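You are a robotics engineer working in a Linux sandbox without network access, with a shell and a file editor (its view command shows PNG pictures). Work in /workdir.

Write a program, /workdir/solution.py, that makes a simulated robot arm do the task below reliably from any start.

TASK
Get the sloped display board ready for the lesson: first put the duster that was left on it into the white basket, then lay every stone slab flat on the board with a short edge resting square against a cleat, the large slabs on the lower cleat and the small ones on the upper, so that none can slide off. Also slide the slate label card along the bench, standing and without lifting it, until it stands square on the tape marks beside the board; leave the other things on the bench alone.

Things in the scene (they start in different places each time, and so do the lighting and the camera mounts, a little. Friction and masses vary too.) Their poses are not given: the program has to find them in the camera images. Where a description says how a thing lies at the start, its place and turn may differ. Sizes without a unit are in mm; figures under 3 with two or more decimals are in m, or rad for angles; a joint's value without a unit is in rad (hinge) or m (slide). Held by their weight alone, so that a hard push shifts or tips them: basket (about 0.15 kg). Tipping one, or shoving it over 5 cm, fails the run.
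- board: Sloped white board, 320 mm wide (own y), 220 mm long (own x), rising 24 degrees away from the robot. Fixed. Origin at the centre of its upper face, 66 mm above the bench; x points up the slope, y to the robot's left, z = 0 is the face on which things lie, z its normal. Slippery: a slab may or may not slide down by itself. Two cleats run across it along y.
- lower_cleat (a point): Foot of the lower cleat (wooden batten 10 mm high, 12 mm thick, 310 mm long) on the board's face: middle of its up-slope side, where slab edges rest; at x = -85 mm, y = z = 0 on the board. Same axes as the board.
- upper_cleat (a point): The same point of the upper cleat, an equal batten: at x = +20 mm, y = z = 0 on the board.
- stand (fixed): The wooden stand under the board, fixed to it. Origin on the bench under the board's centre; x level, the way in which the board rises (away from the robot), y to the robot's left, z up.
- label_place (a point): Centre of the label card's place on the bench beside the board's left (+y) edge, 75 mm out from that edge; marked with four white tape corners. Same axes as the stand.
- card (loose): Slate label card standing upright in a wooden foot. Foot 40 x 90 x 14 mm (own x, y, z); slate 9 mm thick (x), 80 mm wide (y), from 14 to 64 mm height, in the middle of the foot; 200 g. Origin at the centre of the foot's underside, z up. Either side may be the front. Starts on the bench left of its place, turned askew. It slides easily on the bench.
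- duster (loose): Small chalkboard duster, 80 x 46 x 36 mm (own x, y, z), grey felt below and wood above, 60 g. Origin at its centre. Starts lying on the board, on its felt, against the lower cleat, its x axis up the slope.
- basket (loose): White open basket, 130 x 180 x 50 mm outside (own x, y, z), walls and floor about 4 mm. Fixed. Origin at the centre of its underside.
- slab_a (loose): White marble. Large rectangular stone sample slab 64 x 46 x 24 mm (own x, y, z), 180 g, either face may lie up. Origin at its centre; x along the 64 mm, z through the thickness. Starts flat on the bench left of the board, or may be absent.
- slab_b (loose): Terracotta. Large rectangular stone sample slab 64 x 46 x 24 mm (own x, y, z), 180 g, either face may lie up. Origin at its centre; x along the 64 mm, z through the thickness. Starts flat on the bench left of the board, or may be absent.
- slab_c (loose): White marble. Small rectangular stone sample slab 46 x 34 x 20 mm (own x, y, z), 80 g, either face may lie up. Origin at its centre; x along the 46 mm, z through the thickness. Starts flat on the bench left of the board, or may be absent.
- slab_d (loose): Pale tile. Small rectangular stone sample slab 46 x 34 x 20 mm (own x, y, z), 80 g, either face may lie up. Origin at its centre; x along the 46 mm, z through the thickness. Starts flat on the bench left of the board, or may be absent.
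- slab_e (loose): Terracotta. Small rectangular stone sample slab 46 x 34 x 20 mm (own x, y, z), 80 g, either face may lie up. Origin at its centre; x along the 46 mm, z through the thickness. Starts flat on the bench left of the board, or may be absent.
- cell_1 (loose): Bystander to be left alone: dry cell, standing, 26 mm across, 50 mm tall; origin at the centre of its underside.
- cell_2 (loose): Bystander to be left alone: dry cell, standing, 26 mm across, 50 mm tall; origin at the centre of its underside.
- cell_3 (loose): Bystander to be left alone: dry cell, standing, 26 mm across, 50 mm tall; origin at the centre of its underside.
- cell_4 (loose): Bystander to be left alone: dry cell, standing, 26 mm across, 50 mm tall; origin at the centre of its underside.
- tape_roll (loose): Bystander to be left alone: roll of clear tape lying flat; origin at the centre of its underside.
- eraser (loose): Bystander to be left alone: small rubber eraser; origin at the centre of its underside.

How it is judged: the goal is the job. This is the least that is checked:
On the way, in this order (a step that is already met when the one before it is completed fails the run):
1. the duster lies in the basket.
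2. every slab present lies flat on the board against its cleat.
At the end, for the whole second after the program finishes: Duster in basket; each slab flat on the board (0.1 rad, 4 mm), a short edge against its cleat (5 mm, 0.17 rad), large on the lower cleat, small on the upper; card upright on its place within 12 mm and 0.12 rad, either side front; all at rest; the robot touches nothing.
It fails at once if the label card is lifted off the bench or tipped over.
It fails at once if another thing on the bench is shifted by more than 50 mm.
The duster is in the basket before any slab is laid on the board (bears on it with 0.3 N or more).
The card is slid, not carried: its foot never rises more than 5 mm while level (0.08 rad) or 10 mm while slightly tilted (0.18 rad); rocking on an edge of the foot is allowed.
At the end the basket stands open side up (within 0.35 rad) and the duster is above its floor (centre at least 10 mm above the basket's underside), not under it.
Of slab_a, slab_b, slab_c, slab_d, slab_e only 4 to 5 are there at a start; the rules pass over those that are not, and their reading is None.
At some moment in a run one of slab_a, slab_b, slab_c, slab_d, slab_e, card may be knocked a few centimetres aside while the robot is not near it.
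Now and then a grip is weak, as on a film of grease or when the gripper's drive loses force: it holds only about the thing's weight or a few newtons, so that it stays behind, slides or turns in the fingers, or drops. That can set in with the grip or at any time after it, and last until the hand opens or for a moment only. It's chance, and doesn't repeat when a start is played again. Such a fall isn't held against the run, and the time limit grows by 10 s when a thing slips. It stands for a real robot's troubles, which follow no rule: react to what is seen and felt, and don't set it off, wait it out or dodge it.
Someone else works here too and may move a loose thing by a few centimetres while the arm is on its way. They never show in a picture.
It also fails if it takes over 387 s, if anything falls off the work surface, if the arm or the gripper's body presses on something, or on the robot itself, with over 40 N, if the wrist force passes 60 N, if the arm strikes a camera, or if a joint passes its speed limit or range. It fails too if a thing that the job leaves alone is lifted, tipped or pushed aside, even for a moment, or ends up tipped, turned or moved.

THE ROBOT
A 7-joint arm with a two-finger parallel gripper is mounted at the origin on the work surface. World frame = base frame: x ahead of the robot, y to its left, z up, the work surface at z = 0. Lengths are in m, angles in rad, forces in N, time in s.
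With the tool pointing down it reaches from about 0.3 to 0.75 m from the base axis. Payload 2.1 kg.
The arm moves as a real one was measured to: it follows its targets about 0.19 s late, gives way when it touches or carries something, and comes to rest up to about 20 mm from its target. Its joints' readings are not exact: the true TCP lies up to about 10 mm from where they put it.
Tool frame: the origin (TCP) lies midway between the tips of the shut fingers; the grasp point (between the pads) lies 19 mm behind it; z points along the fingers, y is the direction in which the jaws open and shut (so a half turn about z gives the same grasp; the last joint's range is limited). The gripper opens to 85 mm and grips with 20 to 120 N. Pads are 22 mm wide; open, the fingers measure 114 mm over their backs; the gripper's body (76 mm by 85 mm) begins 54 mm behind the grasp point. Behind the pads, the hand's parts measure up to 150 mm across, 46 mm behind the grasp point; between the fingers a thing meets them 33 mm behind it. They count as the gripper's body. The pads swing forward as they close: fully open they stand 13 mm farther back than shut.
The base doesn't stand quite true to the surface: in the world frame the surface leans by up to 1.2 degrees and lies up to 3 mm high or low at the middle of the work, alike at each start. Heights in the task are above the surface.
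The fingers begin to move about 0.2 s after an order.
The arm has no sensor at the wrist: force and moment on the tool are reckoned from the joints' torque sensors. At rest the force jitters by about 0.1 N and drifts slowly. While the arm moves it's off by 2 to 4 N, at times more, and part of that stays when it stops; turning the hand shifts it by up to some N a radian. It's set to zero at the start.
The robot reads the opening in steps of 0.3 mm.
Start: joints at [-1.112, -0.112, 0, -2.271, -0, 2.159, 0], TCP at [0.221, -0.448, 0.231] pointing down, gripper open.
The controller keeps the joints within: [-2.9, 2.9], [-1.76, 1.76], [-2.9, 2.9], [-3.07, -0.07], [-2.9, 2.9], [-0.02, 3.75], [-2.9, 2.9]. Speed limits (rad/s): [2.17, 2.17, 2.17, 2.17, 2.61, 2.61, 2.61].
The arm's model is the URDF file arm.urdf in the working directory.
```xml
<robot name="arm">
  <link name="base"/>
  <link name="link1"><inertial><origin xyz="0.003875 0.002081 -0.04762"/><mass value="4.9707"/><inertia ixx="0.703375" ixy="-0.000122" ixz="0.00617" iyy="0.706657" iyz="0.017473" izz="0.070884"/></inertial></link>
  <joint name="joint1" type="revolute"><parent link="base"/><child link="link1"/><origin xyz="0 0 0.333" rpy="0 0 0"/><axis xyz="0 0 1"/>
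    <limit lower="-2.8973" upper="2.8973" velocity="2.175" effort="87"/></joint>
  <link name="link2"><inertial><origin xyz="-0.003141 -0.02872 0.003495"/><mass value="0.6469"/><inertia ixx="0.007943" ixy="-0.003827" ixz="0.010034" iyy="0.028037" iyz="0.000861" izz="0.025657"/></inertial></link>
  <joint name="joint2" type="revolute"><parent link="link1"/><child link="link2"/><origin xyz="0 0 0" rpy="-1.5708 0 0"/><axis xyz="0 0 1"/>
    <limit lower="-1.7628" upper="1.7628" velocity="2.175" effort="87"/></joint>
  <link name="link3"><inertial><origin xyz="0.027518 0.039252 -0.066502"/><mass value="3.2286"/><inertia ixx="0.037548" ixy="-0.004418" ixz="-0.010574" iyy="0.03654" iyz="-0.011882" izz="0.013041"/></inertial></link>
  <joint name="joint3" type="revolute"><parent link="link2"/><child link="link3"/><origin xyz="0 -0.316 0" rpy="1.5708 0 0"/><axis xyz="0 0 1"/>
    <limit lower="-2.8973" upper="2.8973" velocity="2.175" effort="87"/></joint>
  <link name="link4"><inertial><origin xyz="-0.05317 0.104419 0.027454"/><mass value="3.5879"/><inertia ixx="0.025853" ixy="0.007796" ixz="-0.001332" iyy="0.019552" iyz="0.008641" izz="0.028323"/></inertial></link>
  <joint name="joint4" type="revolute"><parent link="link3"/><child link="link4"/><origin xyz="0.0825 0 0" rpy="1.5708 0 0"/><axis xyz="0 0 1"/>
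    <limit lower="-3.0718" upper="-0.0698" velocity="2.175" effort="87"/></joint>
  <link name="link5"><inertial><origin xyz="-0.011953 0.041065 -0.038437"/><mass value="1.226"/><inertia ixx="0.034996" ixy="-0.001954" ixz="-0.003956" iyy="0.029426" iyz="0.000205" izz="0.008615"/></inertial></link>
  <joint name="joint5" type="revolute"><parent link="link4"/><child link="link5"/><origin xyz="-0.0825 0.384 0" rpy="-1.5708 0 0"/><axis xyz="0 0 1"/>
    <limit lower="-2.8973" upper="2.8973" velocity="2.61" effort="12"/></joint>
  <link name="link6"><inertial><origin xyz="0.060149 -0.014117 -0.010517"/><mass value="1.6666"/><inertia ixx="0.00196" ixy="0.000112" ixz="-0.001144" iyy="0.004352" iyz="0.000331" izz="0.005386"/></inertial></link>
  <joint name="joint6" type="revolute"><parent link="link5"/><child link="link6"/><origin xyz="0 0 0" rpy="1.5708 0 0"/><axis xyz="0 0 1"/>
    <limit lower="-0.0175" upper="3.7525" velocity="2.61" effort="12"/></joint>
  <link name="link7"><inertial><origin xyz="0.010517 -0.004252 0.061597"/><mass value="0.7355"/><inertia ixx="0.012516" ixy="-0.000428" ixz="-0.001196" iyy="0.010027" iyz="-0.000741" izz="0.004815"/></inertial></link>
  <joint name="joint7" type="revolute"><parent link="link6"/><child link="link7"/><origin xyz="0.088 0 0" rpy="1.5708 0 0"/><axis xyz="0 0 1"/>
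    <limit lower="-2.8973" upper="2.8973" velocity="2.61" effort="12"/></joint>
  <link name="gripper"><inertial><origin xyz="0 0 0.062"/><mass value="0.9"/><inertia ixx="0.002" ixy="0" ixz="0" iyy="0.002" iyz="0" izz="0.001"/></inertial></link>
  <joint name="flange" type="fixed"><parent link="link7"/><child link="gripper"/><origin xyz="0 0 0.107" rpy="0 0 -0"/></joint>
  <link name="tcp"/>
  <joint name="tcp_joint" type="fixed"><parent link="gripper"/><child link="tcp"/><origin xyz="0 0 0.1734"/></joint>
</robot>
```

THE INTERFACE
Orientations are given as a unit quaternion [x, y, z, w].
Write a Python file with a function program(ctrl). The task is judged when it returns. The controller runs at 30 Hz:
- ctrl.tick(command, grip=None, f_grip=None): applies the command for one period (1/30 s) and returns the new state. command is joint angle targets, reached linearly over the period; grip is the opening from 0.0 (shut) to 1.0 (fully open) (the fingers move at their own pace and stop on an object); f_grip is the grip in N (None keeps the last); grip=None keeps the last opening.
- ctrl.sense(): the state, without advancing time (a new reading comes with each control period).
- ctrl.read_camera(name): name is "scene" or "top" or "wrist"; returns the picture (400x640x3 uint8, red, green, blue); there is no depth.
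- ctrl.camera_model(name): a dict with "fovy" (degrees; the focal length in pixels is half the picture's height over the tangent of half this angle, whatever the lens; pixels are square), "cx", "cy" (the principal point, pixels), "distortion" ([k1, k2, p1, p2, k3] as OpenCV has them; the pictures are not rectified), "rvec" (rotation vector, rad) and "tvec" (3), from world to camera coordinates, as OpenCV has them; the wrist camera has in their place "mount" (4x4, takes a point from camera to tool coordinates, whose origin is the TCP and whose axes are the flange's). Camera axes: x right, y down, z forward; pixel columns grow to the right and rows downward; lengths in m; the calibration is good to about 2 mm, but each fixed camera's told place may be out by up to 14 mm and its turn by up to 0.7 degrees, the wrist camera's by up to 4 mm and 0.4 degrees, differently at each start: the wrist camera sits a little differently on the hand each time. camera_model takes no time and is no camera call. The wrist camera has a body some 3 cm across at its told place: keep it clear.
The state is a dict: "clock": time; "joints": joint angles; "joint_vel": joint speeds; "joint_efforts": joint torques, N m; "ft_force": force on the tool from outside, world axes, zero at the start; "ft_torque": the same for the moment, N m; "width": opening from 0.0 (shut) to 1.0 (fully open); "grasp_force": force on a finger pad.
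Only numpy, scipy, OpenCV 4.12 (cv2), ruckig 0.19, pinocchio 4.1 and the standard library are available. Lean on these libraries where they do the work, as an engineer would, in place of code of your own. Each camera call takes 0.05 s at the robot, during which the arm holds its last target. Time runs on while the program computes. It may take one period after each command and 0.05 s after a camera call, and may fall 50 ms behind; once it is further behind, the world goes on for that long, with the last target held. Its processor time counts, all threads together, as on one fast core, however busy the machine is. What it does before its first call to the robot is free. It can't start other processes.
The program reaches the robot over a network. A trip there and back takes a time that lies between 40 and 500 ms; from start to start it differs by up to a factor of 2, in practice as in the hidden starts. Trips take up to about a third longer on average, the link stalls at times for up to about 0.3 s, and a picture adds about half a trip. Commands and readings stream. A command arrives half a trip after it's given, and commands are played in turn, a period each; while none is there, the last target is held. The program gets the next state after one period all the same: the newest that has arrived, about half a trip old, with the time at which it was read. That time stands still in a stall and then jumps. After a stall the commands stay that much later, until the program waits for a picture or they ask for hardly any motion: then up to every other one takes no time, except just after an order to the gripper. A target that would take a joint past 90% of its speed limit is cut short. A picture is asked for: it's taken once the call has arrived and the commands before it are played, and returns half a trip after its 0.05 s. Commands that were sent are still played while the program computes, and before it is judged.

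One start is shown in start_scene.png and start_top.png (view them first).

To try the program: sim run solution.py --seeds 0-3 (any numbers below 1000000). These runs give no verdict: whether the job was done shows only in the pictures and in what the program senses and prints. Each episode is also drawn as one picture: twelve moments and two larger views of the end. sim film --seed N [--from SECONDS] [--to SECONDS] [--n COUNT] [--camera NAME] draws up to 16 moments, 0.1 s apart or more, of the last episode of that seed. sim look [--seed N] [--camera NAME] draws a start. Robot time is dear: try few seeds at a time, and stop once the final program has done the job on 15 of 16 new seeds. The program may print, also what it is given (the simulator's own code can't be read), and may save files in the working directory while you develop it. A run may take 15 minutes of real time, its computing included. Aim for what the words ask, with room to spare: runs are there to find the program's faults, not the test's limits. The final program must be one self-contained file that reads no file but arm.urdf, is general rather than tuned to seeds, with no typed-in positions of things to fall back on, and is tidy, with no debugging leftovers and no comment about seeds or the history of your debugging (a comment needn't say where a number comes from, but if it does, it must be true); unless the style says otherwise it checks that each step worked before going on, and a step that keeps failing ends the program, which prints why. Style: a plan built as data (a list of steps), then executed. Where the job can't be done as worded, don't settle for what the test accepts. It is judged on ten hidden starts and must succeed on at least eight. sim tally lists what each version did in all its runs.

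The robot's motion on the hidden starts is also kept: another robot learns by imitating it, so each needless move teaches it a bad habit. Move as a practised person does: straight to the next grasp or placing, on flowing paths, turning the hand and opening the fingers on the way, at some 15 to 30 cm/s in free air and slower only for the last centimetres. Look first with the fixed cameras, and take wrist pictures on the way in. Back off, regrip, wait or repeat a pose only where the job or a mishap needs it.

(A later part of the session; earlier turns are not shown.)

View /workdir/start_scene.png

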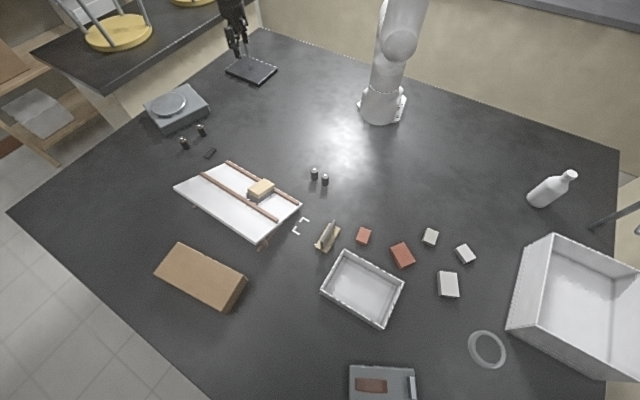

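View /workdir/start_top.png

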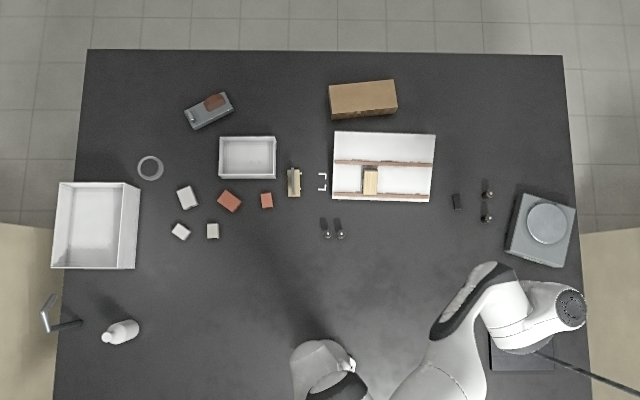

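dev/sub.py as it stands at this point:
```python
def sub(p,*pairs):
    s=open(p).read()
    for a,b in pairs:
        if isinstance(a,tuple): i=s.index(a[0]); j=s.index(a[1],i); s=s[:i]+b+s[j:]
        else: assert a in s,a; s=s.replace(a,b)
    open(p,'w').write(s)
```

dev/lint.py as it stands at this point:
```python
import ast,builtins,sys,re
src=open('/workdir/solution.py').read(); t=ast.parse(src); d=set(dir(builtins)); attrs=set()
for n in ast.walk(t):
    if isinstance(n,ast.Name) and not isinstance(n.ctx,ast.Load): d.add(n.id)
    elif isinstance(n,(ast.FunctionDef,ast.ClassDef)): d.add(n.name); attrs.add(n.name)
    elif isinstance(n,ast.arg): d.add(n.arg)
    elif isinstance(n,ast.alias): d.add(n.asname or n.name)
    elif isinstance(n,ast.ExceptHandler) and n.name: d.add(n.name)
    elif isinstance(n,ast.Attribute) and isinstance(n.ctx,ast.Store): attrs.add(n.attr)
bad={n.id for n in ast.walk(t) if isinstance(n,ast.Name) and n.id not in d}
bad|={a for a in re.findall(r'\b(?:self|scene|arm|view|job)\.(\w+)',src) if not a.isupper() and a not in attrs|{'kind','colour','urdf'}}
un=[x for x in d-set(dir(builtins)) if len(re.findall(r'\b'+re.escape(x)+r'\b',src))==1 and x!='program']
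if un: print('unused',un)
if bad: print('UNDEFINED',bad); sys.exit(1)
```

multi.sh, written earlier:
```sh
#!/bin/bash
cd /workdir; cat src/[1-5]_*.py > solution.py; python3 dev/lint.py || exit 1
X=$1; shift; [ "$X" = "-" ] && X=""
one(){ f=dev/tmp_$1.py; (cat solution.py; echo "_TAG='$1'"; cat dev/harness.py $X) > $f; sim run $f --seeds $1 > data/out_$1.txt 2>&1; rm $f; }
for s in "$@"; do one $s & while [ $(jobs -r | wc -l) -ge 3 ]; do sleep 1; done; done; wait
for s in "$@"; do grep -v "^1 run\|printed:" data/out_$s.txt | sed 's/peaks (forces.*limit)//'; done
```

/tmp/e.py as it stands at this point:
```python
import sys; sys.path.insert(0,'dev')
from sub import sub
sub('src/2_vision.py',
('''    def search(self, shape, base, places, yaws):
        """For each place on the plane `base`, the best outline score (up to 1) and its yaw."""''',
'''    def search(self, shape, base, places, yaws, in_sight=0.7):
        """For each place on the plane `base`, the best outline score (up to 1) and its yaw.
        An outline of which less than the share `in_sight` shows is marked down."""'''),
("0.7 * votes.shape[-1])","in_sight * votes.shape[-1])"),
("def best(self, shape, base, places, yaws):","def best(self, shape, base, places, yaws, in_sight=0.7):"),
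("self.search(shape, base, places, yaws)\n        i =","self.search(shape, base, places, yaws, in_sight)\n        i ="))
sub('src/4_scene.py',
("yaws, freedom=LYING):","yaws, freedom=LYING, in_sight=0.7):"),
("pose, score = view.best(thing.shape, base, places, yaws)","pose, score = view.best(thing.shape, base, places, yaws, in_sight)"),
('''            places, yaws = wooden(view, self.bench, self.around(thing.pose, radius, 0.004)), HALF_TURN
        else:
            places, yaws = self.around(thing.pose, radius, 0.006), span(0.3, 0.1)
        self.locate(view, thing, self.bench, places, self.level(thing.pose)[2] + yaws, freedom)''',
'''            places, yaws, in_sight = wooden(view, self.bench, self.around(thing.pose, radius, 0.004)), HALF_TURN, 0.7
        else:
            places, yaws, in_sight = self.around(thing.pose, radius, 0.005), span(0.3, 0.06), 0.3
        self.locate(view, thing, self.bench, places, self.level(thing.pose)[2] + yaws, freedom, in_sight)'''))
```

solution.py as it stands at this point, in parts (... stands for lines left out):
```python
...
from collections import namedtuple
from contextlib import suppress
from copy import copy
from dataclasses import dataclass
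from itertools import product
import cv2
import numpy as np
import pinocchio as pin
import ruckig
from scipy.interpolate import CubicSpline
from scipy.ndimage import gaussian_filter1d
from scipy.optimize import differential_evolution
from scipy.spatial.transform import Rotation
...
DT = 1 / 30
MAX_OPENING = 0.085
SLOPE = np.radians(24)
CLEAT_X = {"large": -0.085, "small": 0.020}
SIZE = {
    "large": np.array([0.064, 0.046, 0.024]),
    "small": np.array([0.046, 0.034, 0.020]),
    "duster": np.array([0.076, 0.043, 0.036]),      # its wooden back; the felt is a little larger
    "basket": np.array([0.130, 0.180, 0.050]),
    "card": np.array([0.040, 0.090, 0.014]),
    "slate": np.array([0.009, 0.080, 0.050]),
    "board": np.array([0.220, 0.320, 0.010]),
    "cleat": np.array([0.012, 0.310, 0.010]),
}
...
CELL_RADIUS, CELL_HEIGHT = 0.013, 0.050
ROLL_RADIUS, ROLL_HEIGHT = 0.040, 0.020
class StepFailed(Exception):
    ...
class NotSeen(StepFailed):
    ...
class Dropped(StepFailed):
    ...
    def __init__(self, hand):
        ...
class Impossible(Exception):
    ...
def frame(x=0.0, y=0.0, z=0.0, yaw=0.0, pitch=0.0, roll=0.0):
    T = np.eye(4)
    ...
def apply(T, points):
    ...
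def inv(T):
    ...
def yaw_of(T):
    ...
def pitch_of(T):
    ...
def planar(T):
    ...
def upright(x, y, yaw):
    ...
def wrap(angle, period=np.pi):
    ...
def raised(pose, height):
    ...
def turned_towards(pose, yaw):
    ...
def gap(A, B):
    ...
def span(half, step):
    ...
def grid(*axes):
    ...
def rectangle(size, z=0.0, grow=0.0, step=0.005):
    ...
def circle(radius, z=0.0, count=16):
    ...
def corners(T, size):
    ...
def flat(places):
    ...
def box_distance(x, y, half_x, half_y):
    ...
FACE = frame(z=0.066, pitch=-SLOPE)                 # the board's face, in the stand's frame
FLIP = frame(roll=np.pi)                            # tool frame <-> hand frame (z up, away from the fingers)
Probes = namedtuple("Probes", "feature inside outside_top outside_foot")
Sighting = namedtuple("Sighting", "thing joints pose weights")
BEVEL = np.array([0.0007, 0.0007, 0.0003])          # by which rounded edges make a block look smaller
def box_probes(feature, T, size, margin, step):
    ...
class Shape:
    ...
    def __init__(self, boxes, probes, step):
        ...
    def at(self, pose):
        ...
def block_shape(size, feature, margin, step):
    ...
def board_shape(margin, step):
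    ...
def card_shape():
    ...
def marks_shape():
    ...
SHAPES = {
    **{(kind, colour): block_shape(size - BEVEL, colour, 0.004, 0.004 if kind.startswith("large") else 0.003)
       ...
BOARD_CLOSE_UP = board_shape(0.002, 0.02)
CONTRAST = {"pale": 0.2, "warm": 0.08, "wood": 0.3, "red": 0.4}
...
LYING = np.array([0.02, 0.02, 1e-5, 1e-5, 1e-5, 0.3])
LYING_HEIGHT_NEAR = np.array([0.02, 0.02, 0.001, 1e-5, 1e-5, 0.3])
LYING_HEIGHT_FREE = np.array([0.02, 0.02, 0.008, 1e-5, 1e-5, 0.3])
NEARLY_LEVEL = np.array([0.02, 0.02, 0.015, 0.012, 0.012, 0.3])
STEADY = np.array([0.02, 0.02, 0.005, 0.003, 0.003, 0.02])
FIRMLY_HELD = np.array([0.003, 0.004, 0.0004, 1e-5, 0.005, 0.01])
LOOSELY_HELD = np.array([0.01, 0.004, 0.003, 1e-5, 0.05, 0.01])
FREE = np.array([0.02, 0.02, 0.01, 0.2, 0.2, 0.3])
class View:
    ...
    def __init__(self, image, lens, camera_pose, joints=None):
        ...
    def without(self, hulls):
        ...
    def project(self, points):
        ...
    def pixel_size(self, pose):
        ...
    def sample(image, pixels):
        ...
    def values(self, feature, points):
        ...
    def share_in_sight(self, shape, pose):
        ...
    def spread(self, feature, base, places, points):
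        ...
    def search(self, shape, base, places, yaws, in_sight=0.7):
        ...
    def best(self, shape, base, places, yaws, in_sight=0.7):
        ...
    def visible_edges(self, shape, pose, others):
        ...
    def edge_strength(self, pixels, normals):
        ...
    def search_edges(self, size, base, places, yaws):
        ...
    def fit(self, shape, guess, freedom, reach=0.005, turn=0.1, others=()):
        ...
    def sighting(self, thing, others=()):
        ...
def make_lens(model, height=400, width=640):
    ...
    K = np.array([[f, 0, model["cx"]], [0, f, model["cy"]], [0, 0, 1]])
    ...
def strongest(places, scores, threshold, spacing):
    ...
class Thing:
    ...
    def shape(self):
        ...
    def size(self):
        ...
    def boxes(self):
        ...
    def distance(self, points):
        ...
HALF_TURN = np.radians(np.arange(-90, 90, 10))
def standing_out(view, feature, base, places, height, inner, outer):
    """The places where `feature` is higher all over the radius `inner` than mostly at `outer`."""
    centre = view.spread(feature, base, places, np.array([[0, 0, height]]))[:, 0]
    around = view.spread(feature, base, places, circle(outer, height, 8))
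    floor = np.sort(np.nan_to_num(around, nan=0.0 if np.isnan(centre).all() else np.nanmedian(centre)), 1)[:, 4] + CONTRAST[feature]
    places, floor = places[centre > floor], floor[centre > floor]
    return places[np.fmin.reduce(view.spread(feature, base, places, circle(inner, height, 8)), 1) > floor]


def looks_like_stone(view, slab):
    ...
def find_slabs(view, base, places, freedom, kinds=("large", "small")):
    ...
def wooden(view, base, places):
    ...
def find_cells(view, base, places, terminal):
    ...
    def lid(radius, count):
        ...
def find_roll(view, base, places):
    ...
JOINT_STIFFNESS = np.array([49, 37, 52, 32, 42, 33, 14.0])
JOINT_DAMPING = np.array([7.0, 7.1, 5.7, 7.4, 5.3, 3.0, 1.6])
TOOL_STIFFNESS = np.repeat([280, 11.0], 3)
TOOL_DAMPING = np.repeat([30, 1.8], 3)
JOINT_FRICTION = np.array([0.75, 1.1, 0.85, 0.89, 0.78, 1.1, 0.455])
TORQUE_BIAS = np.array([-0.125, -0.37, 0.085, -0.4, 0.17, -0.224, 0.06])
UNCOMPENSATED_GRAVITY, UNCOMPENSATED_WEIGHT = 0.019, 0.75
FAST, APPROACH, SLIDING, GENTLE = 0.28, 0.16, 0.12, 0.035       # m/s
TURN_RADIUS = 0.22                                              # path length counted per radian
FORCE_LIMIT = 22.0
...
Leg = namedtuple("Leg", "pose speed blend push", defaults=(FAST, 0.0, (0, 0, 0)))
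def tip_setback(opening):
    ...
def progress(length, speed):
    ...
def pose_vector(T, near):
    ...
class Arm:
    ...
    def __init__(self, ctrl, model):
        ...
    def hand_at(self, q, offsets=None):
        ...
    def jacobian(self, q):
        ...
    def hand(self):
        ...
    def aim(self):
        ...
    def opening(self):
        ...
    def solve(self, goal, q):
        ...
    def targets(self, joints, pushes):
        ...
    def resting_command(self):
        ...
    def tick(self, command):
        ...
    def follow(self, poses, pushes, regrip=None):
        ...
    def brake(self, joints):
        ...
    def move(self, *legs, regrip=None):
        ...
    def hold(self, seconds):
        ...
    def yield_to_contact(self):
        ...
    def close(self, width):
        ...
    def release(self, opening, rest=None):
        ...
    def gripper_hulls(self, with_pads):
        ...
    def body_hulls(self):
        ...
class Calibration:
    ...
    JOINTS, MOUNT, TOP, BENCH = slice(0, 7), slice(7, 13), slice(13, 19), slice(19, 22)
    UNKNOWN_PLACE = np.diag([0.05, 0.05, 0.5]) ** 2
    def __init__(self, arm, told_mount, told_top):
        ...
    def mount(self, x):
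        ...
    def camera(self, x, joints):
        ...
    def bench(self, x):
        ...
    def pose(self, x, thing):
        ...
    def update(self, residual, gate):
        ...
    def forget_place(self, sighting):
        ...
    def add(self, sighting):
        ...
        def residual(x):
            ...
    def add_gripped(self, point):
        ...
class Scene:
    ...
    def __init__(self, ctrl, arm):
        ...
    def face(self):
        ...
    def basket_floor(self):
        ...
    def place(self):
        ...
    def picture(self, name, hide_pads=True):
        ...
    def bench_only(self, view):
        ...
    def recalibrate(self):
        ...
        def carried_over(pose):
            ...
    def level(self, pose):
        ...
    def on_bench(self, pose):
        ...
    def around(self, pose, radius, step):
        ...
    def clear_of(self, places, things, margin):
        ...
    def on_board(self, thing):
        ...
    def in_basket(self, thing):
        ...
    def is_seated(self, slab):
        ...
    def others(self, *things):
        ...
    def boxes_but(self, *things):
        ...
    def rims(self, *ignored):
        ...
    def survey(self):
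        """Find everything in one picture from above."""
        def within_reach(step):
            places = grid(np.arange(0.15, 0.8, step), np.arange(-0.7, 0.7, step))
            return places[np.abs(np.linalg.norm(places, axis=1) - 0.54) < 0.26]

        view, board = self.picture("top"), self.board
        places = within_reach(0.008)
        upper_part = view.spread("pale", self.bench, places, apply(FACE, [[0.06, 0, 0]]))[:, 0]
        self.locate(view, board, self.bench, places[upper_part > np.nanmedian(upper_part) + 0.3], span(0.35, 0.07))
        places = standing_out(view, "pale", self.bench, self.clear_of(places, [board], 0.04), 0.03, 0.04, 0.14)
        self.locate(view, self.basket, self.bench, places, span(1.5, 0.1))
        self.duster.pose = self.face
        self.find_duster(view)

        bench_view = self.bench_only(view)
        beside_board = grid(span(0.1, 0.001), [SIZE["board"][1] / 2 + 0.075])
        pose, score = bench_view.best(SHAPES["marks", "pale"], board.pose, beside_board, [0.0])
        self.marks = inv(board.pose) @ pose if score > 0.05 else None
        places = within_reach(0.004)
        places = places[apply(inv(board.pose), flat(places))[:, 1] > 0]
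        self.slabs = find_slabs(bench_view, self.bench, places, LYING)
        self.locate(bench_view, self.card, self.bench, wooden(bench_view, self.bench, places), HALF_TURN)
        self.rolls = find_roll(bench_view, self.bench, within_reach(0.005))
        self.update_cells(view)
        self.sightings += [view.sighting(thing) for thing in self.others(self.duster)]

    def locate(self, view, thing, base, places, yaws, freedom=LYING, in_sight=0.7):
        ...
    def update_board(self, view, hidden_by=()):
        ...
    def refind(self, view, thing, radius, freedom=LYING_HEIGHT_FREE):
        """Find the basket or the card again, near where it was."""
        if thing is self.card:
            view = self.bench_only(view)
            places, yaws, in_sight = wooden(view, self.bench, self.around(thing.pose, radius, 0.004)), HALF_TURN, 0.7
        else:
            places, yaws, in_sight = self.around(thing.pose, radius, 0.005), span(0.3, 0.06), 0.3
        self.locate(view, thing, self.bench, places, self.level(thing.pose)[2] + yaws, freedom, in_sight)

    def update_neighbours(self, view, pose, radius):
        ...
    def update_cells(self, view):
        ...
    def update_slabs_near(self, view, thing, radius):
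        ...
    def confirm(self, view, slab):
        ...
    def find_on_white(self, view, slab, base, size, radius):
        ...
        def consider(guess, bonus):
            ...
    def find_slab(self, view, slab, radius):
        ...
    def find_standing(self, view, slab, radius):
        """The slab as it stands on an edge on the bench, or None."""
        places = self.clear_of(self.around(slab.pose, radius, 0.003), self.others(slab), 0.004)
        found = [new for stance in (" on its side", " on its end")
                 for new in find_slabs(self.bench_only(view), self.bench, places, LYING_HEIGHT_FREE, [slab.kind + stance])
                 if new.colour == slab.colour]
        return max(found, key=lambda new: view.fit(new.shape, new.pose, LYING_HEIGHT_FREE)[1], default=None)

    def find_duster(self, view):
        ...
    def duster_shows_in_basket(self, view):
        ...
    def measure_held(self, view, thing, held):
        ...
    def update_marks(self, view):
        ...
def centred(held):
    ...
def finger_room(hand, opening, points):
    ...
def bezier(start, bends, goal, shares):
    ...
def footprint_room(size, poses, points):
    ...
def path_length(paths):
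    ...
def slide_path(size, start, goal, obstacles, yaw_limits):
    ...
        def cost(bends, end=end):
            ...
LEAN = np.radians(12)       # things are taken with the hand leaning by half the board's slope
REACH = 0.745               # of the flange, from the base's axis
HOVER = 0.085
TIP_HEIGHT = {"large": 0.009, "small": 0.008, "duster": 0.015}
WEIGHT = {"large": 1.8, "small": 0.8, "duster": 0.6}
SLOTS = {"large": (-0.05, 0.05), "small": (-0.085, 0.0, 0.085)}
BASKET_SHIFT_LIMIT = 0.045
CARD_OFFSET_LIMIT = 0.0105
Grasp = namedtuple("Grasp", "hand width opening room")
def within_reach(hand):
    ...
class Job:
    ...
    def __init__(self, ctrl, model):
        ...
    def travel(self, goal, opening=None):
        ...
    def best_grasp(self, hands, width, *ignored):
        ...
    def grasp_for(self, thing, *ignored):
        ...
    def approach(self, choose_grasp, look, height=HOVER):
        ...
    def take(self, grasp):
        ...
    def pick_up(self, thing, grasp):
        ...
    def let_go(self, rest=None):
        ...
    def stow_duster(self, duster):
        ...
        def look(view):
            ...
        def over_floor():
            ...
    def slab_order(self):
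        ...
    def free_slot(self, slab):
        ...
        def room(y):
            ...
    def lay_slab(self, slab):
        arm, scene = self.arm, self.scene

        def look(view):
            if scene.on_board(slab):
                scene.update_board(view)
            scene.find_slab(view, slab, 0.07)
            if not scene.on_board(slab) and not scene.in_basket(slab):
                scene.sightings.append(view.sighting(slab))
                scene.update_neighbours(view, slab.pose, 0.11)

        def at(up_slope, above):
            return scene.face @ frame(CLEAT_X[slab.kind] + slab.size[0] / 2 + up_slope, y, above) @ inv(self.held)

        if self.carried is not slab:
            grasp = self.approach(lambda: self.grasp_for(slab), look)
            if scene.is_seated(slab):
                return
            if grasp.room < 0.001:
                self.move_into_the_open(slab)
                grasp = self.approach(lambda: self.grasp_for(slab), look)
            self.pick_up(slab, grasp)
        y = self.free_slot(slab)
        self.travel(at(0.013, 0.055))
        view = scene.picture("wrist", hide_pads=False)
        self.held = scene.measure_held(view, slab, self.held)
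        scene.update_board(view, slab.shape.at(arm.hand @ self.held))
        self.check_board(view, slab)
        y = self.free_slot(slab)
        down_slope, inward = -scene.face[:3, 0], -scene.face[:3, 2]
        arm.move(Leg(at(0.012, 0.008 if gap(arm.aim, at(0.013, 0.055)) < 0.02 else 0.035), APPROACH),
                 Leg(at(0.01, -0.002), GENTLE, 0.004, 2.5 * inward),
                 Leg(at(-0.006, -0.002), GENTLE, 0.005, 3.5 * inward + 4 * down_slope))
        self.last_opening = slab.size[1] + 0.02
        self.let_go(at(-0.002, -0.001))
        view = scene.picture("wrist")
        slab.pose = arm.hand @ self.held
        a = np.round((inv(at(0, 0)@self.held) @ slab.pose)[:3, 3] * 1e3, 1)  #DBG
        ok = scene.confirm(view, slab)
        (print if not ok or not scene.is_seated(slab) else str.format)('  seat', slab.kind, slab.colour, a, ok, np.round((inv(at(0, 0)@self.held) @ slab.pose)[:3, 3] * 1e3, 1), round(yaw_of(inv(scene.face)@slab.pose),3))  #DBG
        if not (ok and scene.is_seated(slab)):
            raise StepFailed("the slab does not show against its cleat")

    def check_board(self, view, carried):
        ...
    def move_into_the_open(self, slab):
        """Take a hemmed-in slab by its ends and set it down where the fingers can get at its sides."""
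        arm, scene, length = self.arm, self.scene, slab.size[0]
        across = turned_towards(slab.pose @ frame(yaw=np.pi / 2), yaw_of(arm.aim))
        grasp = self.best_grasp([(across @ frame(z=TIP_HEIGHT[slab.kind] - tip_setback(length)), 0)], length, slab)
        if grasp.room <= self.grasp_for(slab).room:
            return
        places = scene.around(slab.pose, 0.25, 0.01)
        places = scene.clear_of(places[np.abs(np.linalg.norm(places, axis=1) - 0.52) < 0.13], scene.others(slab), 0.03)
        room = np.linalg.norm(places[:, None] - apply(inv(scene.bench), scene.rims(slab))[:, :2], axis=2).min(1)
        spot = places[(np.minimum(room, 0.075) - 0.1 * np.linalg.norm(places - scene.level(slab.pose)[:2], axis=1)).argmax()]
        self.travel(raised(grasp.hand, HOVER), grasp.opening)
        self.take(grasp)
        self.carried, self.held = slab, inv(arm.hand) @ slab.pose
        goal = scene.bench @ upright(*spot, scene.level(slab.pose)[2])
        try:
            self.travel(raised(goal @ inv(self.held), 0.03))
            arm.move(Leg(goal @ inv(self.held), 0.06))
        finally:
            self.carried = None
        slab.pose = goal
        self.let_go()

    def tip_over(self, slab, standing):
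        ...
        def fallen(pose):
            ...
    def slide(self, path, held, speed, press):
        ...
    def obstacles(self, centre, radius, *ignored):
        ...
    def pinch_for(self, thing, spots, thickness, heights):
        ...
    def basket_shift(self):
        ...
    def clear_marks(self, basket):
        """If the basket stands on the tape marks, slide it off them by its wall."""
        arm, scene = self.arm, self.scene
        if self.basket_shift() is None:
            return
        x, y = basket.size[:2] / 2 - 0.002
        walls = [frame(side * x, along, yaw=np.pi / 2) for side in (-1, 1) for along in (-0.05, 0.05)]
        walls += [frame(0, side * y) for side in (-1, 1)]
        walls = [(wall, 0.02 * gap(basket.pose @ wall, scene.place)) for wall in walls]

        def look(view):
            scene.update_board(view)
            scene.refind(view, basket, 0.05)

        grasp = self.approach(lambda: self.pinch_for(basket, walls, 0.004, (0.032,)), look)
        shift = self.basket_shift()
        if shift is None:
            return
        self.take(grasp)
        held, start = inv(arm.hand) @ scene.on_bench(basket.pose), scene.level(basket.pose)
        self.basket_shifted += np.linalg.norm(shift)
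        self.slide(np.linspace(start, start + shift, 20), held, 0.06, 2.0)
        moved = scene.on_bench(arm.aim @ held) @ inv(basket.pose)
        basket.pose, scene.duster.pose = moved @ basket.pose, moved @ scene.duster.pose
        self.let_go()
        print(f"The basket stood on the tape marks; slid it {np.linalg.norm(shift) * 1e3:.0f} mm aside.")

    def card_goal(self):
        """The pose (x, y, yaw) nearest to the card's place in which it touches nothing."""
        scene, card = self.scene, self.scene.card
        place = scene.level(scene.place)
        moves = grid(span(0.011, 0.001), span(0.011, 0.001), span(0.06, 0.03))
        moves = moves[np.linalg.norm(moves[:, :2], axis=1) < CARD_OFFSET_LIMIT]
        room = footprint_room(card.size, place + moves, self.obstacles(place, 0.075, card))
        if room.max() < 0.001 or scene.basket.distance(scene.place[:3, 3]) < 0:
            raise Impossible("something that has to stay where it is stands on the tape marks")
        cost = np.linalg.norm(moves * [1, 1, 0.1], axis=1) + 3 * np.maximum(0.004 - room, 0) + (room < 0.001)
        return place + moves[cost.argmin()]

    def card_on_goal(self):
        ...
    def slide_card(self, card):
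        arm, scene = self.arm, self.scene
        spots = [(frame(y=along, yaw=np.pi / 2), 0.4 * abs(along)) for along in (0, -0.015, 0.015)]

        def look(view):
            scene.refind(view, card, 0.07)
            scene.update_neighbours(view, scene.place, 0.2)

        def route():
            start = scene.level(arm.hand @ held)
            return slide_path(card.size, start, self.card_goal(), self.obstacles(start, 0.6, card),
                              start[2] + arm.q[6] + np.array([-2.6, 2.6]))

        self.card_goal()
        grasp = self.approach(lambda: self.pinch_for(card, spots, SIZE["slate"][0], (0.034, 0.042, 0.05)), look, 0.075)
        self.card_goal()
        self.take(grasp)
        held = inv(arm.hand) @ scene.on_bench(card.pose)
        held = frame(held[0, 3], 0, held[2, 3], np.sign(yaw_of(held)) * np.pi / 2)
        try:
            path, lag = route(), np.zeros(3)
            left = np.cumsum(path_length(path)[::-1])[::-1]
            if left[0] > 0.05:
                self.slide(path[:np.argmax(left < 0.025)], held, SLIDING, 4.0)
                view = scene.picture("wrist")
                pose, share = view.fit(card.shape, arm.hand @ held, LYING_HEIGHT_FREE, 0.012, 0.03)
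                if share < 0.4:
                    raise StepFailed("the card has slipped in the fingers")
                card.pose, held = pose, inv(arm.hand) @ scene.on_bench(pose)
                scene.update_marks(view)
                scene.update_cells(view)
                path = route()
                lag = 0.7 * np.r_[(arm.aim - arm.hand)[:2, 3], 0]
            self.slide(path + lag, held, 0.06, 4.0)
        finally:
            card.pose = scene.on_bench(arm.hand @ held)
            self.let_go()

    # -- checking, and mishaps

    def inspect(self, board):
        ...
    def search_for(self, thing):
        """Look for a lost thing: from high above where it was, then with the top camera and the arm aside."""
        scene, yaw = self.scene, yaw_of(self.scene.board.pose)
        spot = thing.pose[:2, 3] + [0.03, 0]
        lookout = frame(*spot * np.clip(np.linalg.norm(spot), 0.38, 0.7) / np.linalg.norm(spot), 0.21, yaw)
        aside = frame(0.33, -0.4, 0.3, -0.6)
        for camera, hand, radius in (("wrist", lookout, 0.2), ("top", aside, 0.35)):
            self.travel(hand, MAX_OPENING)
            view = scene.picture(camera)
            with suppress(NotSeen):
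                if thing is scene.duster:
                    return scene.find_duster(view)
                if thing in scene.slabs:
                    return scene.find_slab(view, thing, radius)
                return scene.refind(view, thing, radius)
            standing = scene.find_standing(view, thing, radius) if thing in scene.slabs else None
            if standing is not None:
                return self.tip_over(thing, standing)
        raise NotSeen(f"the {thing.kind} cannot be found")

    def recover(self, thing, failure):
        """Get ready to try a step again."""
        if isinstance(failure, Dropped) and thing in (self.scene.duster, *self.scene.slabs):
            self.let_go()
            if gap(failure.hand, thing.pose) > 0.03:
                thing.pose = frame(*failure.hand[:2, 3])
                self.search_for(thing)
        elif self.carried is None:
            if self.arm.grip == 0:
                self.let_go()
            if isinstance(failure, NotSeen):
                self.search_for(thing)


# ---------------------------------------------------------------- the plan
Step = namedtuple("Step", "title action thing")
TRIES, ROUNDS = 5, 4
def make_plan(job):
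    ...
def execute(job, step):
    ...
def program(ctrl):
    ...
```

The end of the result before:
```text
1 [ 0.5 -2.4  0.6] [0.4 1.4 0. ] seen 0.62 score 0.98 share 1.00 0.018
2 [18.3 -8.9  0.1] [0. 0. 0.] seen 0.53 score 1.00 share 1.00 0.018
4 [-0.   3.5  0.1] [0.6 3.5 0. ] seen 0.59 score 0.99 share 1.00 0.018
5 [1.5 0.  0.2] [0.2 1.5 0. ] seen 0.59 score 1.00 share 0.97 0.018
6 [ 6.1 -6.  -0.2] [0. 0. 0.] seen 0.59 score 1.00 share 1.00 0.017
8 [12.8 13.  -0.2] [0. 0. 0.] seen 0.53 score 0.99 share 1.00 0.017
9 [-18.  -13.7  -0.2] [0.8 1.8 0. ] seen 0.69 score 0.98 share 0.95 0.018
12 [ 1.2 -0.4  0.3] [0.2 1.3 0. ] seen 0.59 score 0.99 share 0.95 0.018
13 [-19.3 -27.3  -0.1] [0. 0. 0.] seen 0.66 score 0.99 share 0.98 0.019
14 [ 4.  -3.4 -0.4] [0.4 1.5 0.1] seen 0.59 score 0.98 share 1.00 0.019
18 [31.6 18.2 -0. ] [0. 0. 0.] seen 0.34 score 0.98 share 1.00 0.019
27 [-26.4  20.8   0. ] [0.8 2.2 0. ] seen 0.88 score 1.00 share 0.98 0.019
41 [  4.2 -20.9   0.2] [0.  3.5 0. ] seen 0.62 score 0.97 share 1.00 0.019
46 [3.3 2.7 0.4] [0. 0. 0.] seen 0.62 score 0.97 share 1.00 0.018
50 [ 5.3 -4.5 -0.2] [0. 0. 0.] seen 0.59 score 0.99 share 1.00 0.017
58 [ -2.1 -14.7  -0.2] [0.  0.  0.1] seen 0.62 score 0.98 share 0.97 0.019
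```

```bash
cd /workdir; cat > /tmp/e.py <<'E'
import sys,re; sys.path.insert(0,'dev')
from sub import sub
s=open('src/5_steps.py').read()
dbg=[l for l in s.splitlines(True) if '#DBG' in l]
s=''.join(l for l in s.splitlines(True) if '#DBG' not in l); open('src/5_steps.py','w').write(s)
open('dev/harness.py','a').write('''_insp=Job.inspect
def _i(self,b):
    _insp(self,b); scene=self.scene; missing=[]
'''+''.join(l[4:] for l in dbg[2:]).replace('#DBG','')+'Job.inspect=_i\n')
sub('src/5_steps.py',
('''        ok = scene.confirm(view, slab)
        if not (ok and scene.is_seated(slab)):''','''        if not (scene.confirm(view, slab) and scene.is_seated(slab)):'''),
('''        spot = places[(np.minimum(room, 0.075) - 0.1 * np.linalg.norm(places - scene.level(slab.pose)[:2], axis=1)).argmax()]
''','''        distance = np.linalg.norm(places - scene.level(slab.pose)[:2], axis=1)
        spot = places[(np.minimum(room, 0.075) - 0.1 * distance).argmax()]
'''),
(('''        held, start = inv(arm.hand) @ scene.on_bench(basket.pose), scene.level(basket.pose)''','''    def card_goal'''),
'''        before = scene.on_bench(basket.pose)
        held, start = inv(arm.hand) @ before, scene.level(before)
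        self.basket_shifted += np.linalg.norm(shift)
        self.slide(np.linspace(start, start + shift, 20), held, 0.06, 2.0)
        basket.pose = scene.on_bench(arm.aim @ held)
        scene.duster.pose = basket.pose @ inv(before) @ scene.duster.pose
        self.let_go()
        self.travel(raised(arm.aim, HOVER))
        scene.refind(scene.picture("wrist"), basket, 0.05)
        self.basket_shifted += gap(basket.pose, before) - np.linalg.norm(shift)
        print(f"The basket stood on the tape marks; slid it {gap(basket.pose, before) * 1e3:.0f} mm aside.")
        if np.linalg.norm(shift) - gap(basket.pose, before) > 0.008:
            raise StepFailed("the basket has stayed behind")

'''),
('''            card.pose = scene.on_bench(arm.hand @ held)
            self.let_go()
''','''            card.pose = scene.on_bench(arm.hand @ held)
            self.let_go()
        offset = gap(scene.bench @ upright(*path[-1]), scene.place)
        if offset > 0.004:
            print(f"The card is {offset * 1e3:.0f} mm off its marks, to keep clear of a thing that stands there.")
'''),
('''            self.travel(hand, MAX_OPENING)
            view = scene.picture(camera)''','''            self.travel(hand, MAX_OPENING if self.carried is None else None)
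            view = scene.picture(camera)'''),
('''            if isinstance(failure, NotSeen):
                self.search_for(thing)
''','''            if isinstance(failure, NotSeen):
                self.search_for(thing)
        elif isinstance(failure, NotSeen):
            self.search_for(self.scene.basket)
'''))
sub('src/2_vision.py',
('''    floor = np.sort(np.nan_to_num(around, nan=0.0 if np.isnan(centre).all() else np.nanmedian(centre)), 1)[:, 4] + CONTRAST[feature]
''','''    typical = 0.0 if np.isnan(centre).all() else np.nanmedian(centre)
    floor = np.sort(np.nan_to_num(around, nan=typical), 1)[:, 4] + CONTRAST[feature]
'''))
sub('src/4_scene.py',
('''        found = [new for stance in (" on its side", " on its end")
                 for new in find_slabs(self.bench_only(view), self.bench, places, LYING_HEIGHT_FREE, [slab.kind + stance])
''','''        view = self.bench_only(view)
        found = [new for stance in (" on its side", " on its end")
                 for new in find_slabs(view, self.bench, places, LYING_HEIGHT_FREE, [slab.kind + stance])
'''))
E
python3 /tmp/e.py; cat src/[1-5]_*.py > solution.py; awk 'length>120{print FNR": "length}' solution.py; python3 dev/lint.py; tail -8 dev/harness.py; grep -n "def card_goal" -B3 solution.py
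(dev/multi.sh - 18 23 40; dev/multi.sh dev/drop.py 17 19 21)
```

```text
    except Exception: print(_tb.format_exc()[-1200:])
    _w('end',[ctrl.read_camera(n) for n in ('top','scene','wrist')])
_insp=Job.inspect
def _i(self,b):
    _insp(self,b); scene=self.scene; missing=[]
    print('  slabs', *['%s%s(%.1f %.0f %.2f)' % ('?' * (slab in missing), '!' * (not scene.is_seated(slab)), (inv(scene.face)@slab.pose)[0,3]*1e3-CLEAT_X[slab.kind]*1e3-slab.size[0]*500, (inv(scene.face)@slab.pose)[1,3]*1e3, wrap(yaw_of(inv(scene.face)@slab.pose))) for slab in scene.slabs])  
    print('  card', np.round((inv(scene.place) @ scene.card.pose)[:3, 3] * 1e3, 1), wrap(yaw_of(inv(scene.place) @ scene.card.pose)))  
Job.inspect=_i
1542-        if np.linalg.norm(shift) - gap(basket.pose, before) > 0.008:
1543-            raise StepFailed("the basket has stayed behind")
1544-
1545:    def card_goal(self):
seed 18: ran (96.91 s, 1.02 s of it while the program computed)
  : {'wrist_N': 13.36, 'joint_speed': 0.54}; upsets: ['slab_c knocked at 7.5 s', 'basket was moved 35 mm at 7.6 s']
    82.8 The basket stood on the tape marks; slid it 48 mm aside.
    91.7 The card is 7 mm off its marks, to keep clear of a thing that stands there.
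    93.9   slabs (-0.3 1 -0.00) (-0.2 -86 -0.00) (-0.3 49 -0.01) (-0.2 85 -0.01) (-0.6 -50 -0.00)
    93.9   card [ 1.  -6.3 -2.3] 0.0062524436589697086
    93.9 The board is ready.
seed 18 drawn, picture: /workdir/pics/film_94_18.png
seed 23: ran (75.63 s, 1.63 s of it while the program computed)
  : {'wrist_N': 14.28, 'joint_speed': 0.54}; upsets: ['basket was moved 27 mm at 3.0 s', 'slab_e knocked at 31.8 s']
    62.7 The basket stood on the tape marks; slid it 16 mm aside.
    71.7   slabs (-0.3 -86 -0.02) (-0.2 -49 -0.00) (0.3 -2 -0.00) (-0.5 49 0.00)
    71.7   card [-2.1  0.1 -1.6] 0.0029329964677553555
    71.7 The board is ready.
seed 23 drawn, picture: /workdir/pics/film_92_23.png
seed 40: ran (108.15 s, 1.82 s of it while the program computed)
  : {'wrist_N': 13.18, 'joint_speed': 0.55}; upsets: ['slab_d knocked at 18.2 s']
    72.7 Trying to lay a small pale slab: the fingers closed to 0 mm, not 46 mm.
    80.5 Trying to lay a small pale slab: the fingers closed to 0 mm, not 46 mm.
    88.2 Trying to lay a small pale slab: the fingers closed to 0 mm, not 46 mm.
    96.2 Trying to lay a small pale slab: the fingers closed to 0 mm, not 46 mm.
    104.0 Trying to lay a small pale slab: the fingers closed to 0 mm, not 46 mm.
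    104.0 Stopped: could not lay a small pale slab in 5 tries.
seed 40 drawn, picture: /workdir/pics/film_93_40.png
seed 17: ran (33.71 s, 0.62 s of it while the program computed)
  : {'wrist_N': 6.27, 'joint_speed': 0.49}
    7.4 FORCED DROP edge
    8.8 Trying to put the duster into the basket: it slipped out of the fingers.
    13.5 Trying to put the duster into the basket: the duster cannot be found.
    19.1 Trying to put the duster into the basket: the duster cannot be found.
    24.7 Trying to put the duster into the basket: the duster cannot be found.
    30.4 Trying to put the duster into the basket: the duster cannot be found.
    30.4 Stopped: could not put the duster into the basket in 5 tries.
seed 17 drawn, picture: /workdir/pics/film_95_17.png
seed 19: ran (99.27 s, 2.08 s of it while the program computed)
  : {'wrist_N': 13.0, 'joint_speed': 0.5}; upsets: ['card knocked at 11.9 s']
    16.9 FORCED DROP basket
    18.4 Trying to lay a large pale slab: it slipped out of the fingers.
    38.0 FORCED DROP edge
    39.5 Trying to lay a small red slab: it slipped out of the fingers.
    81.5   held changed small [ 5.9  0.  -7.8] -0.16
    94.8   slabs (-0.2 -1 -0.00) (-0.3 -51 -0.00) (0.1 -87 -0.00) (-0.0 49 -0.00)
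    94.8   card [-0.3  1.1 -1.9] 0.0146691869815061
    94.8 The board is ready.
seed 19 drawn, picture: /workdir/pics/film_97_19.png
seed 21: ran (87.71 s, 6.1 s of it while the program computed)
  : {'wrist_N': 15.82, 'joint_speed': 0.56}; upsets: ['slab_b knocked at 39.1 s']
    17.2 FORCED DROP edge
    18.7 Trying to lay a small pale slab: it slipped out of the fingers.
    54.4 FORCED DROP board
    55.9 Trying to lay a large red slab: it slipped out of the fingers.
    63.0 Trying to lay a large red slab: the slab is not in sight.
    70.0 Trying to lay a large red slab: the slab is not in sight.
    76.8 Trying to lay a large red slab: the slab is not in sight.
    83.5 Trying to lay a large red slab: the slab is not in sight.
    83.5 Stopped: could not lay a large red slab in 5 tries.
seed 21 drawn, picture: /workdir/pics/film_96_21.png
```

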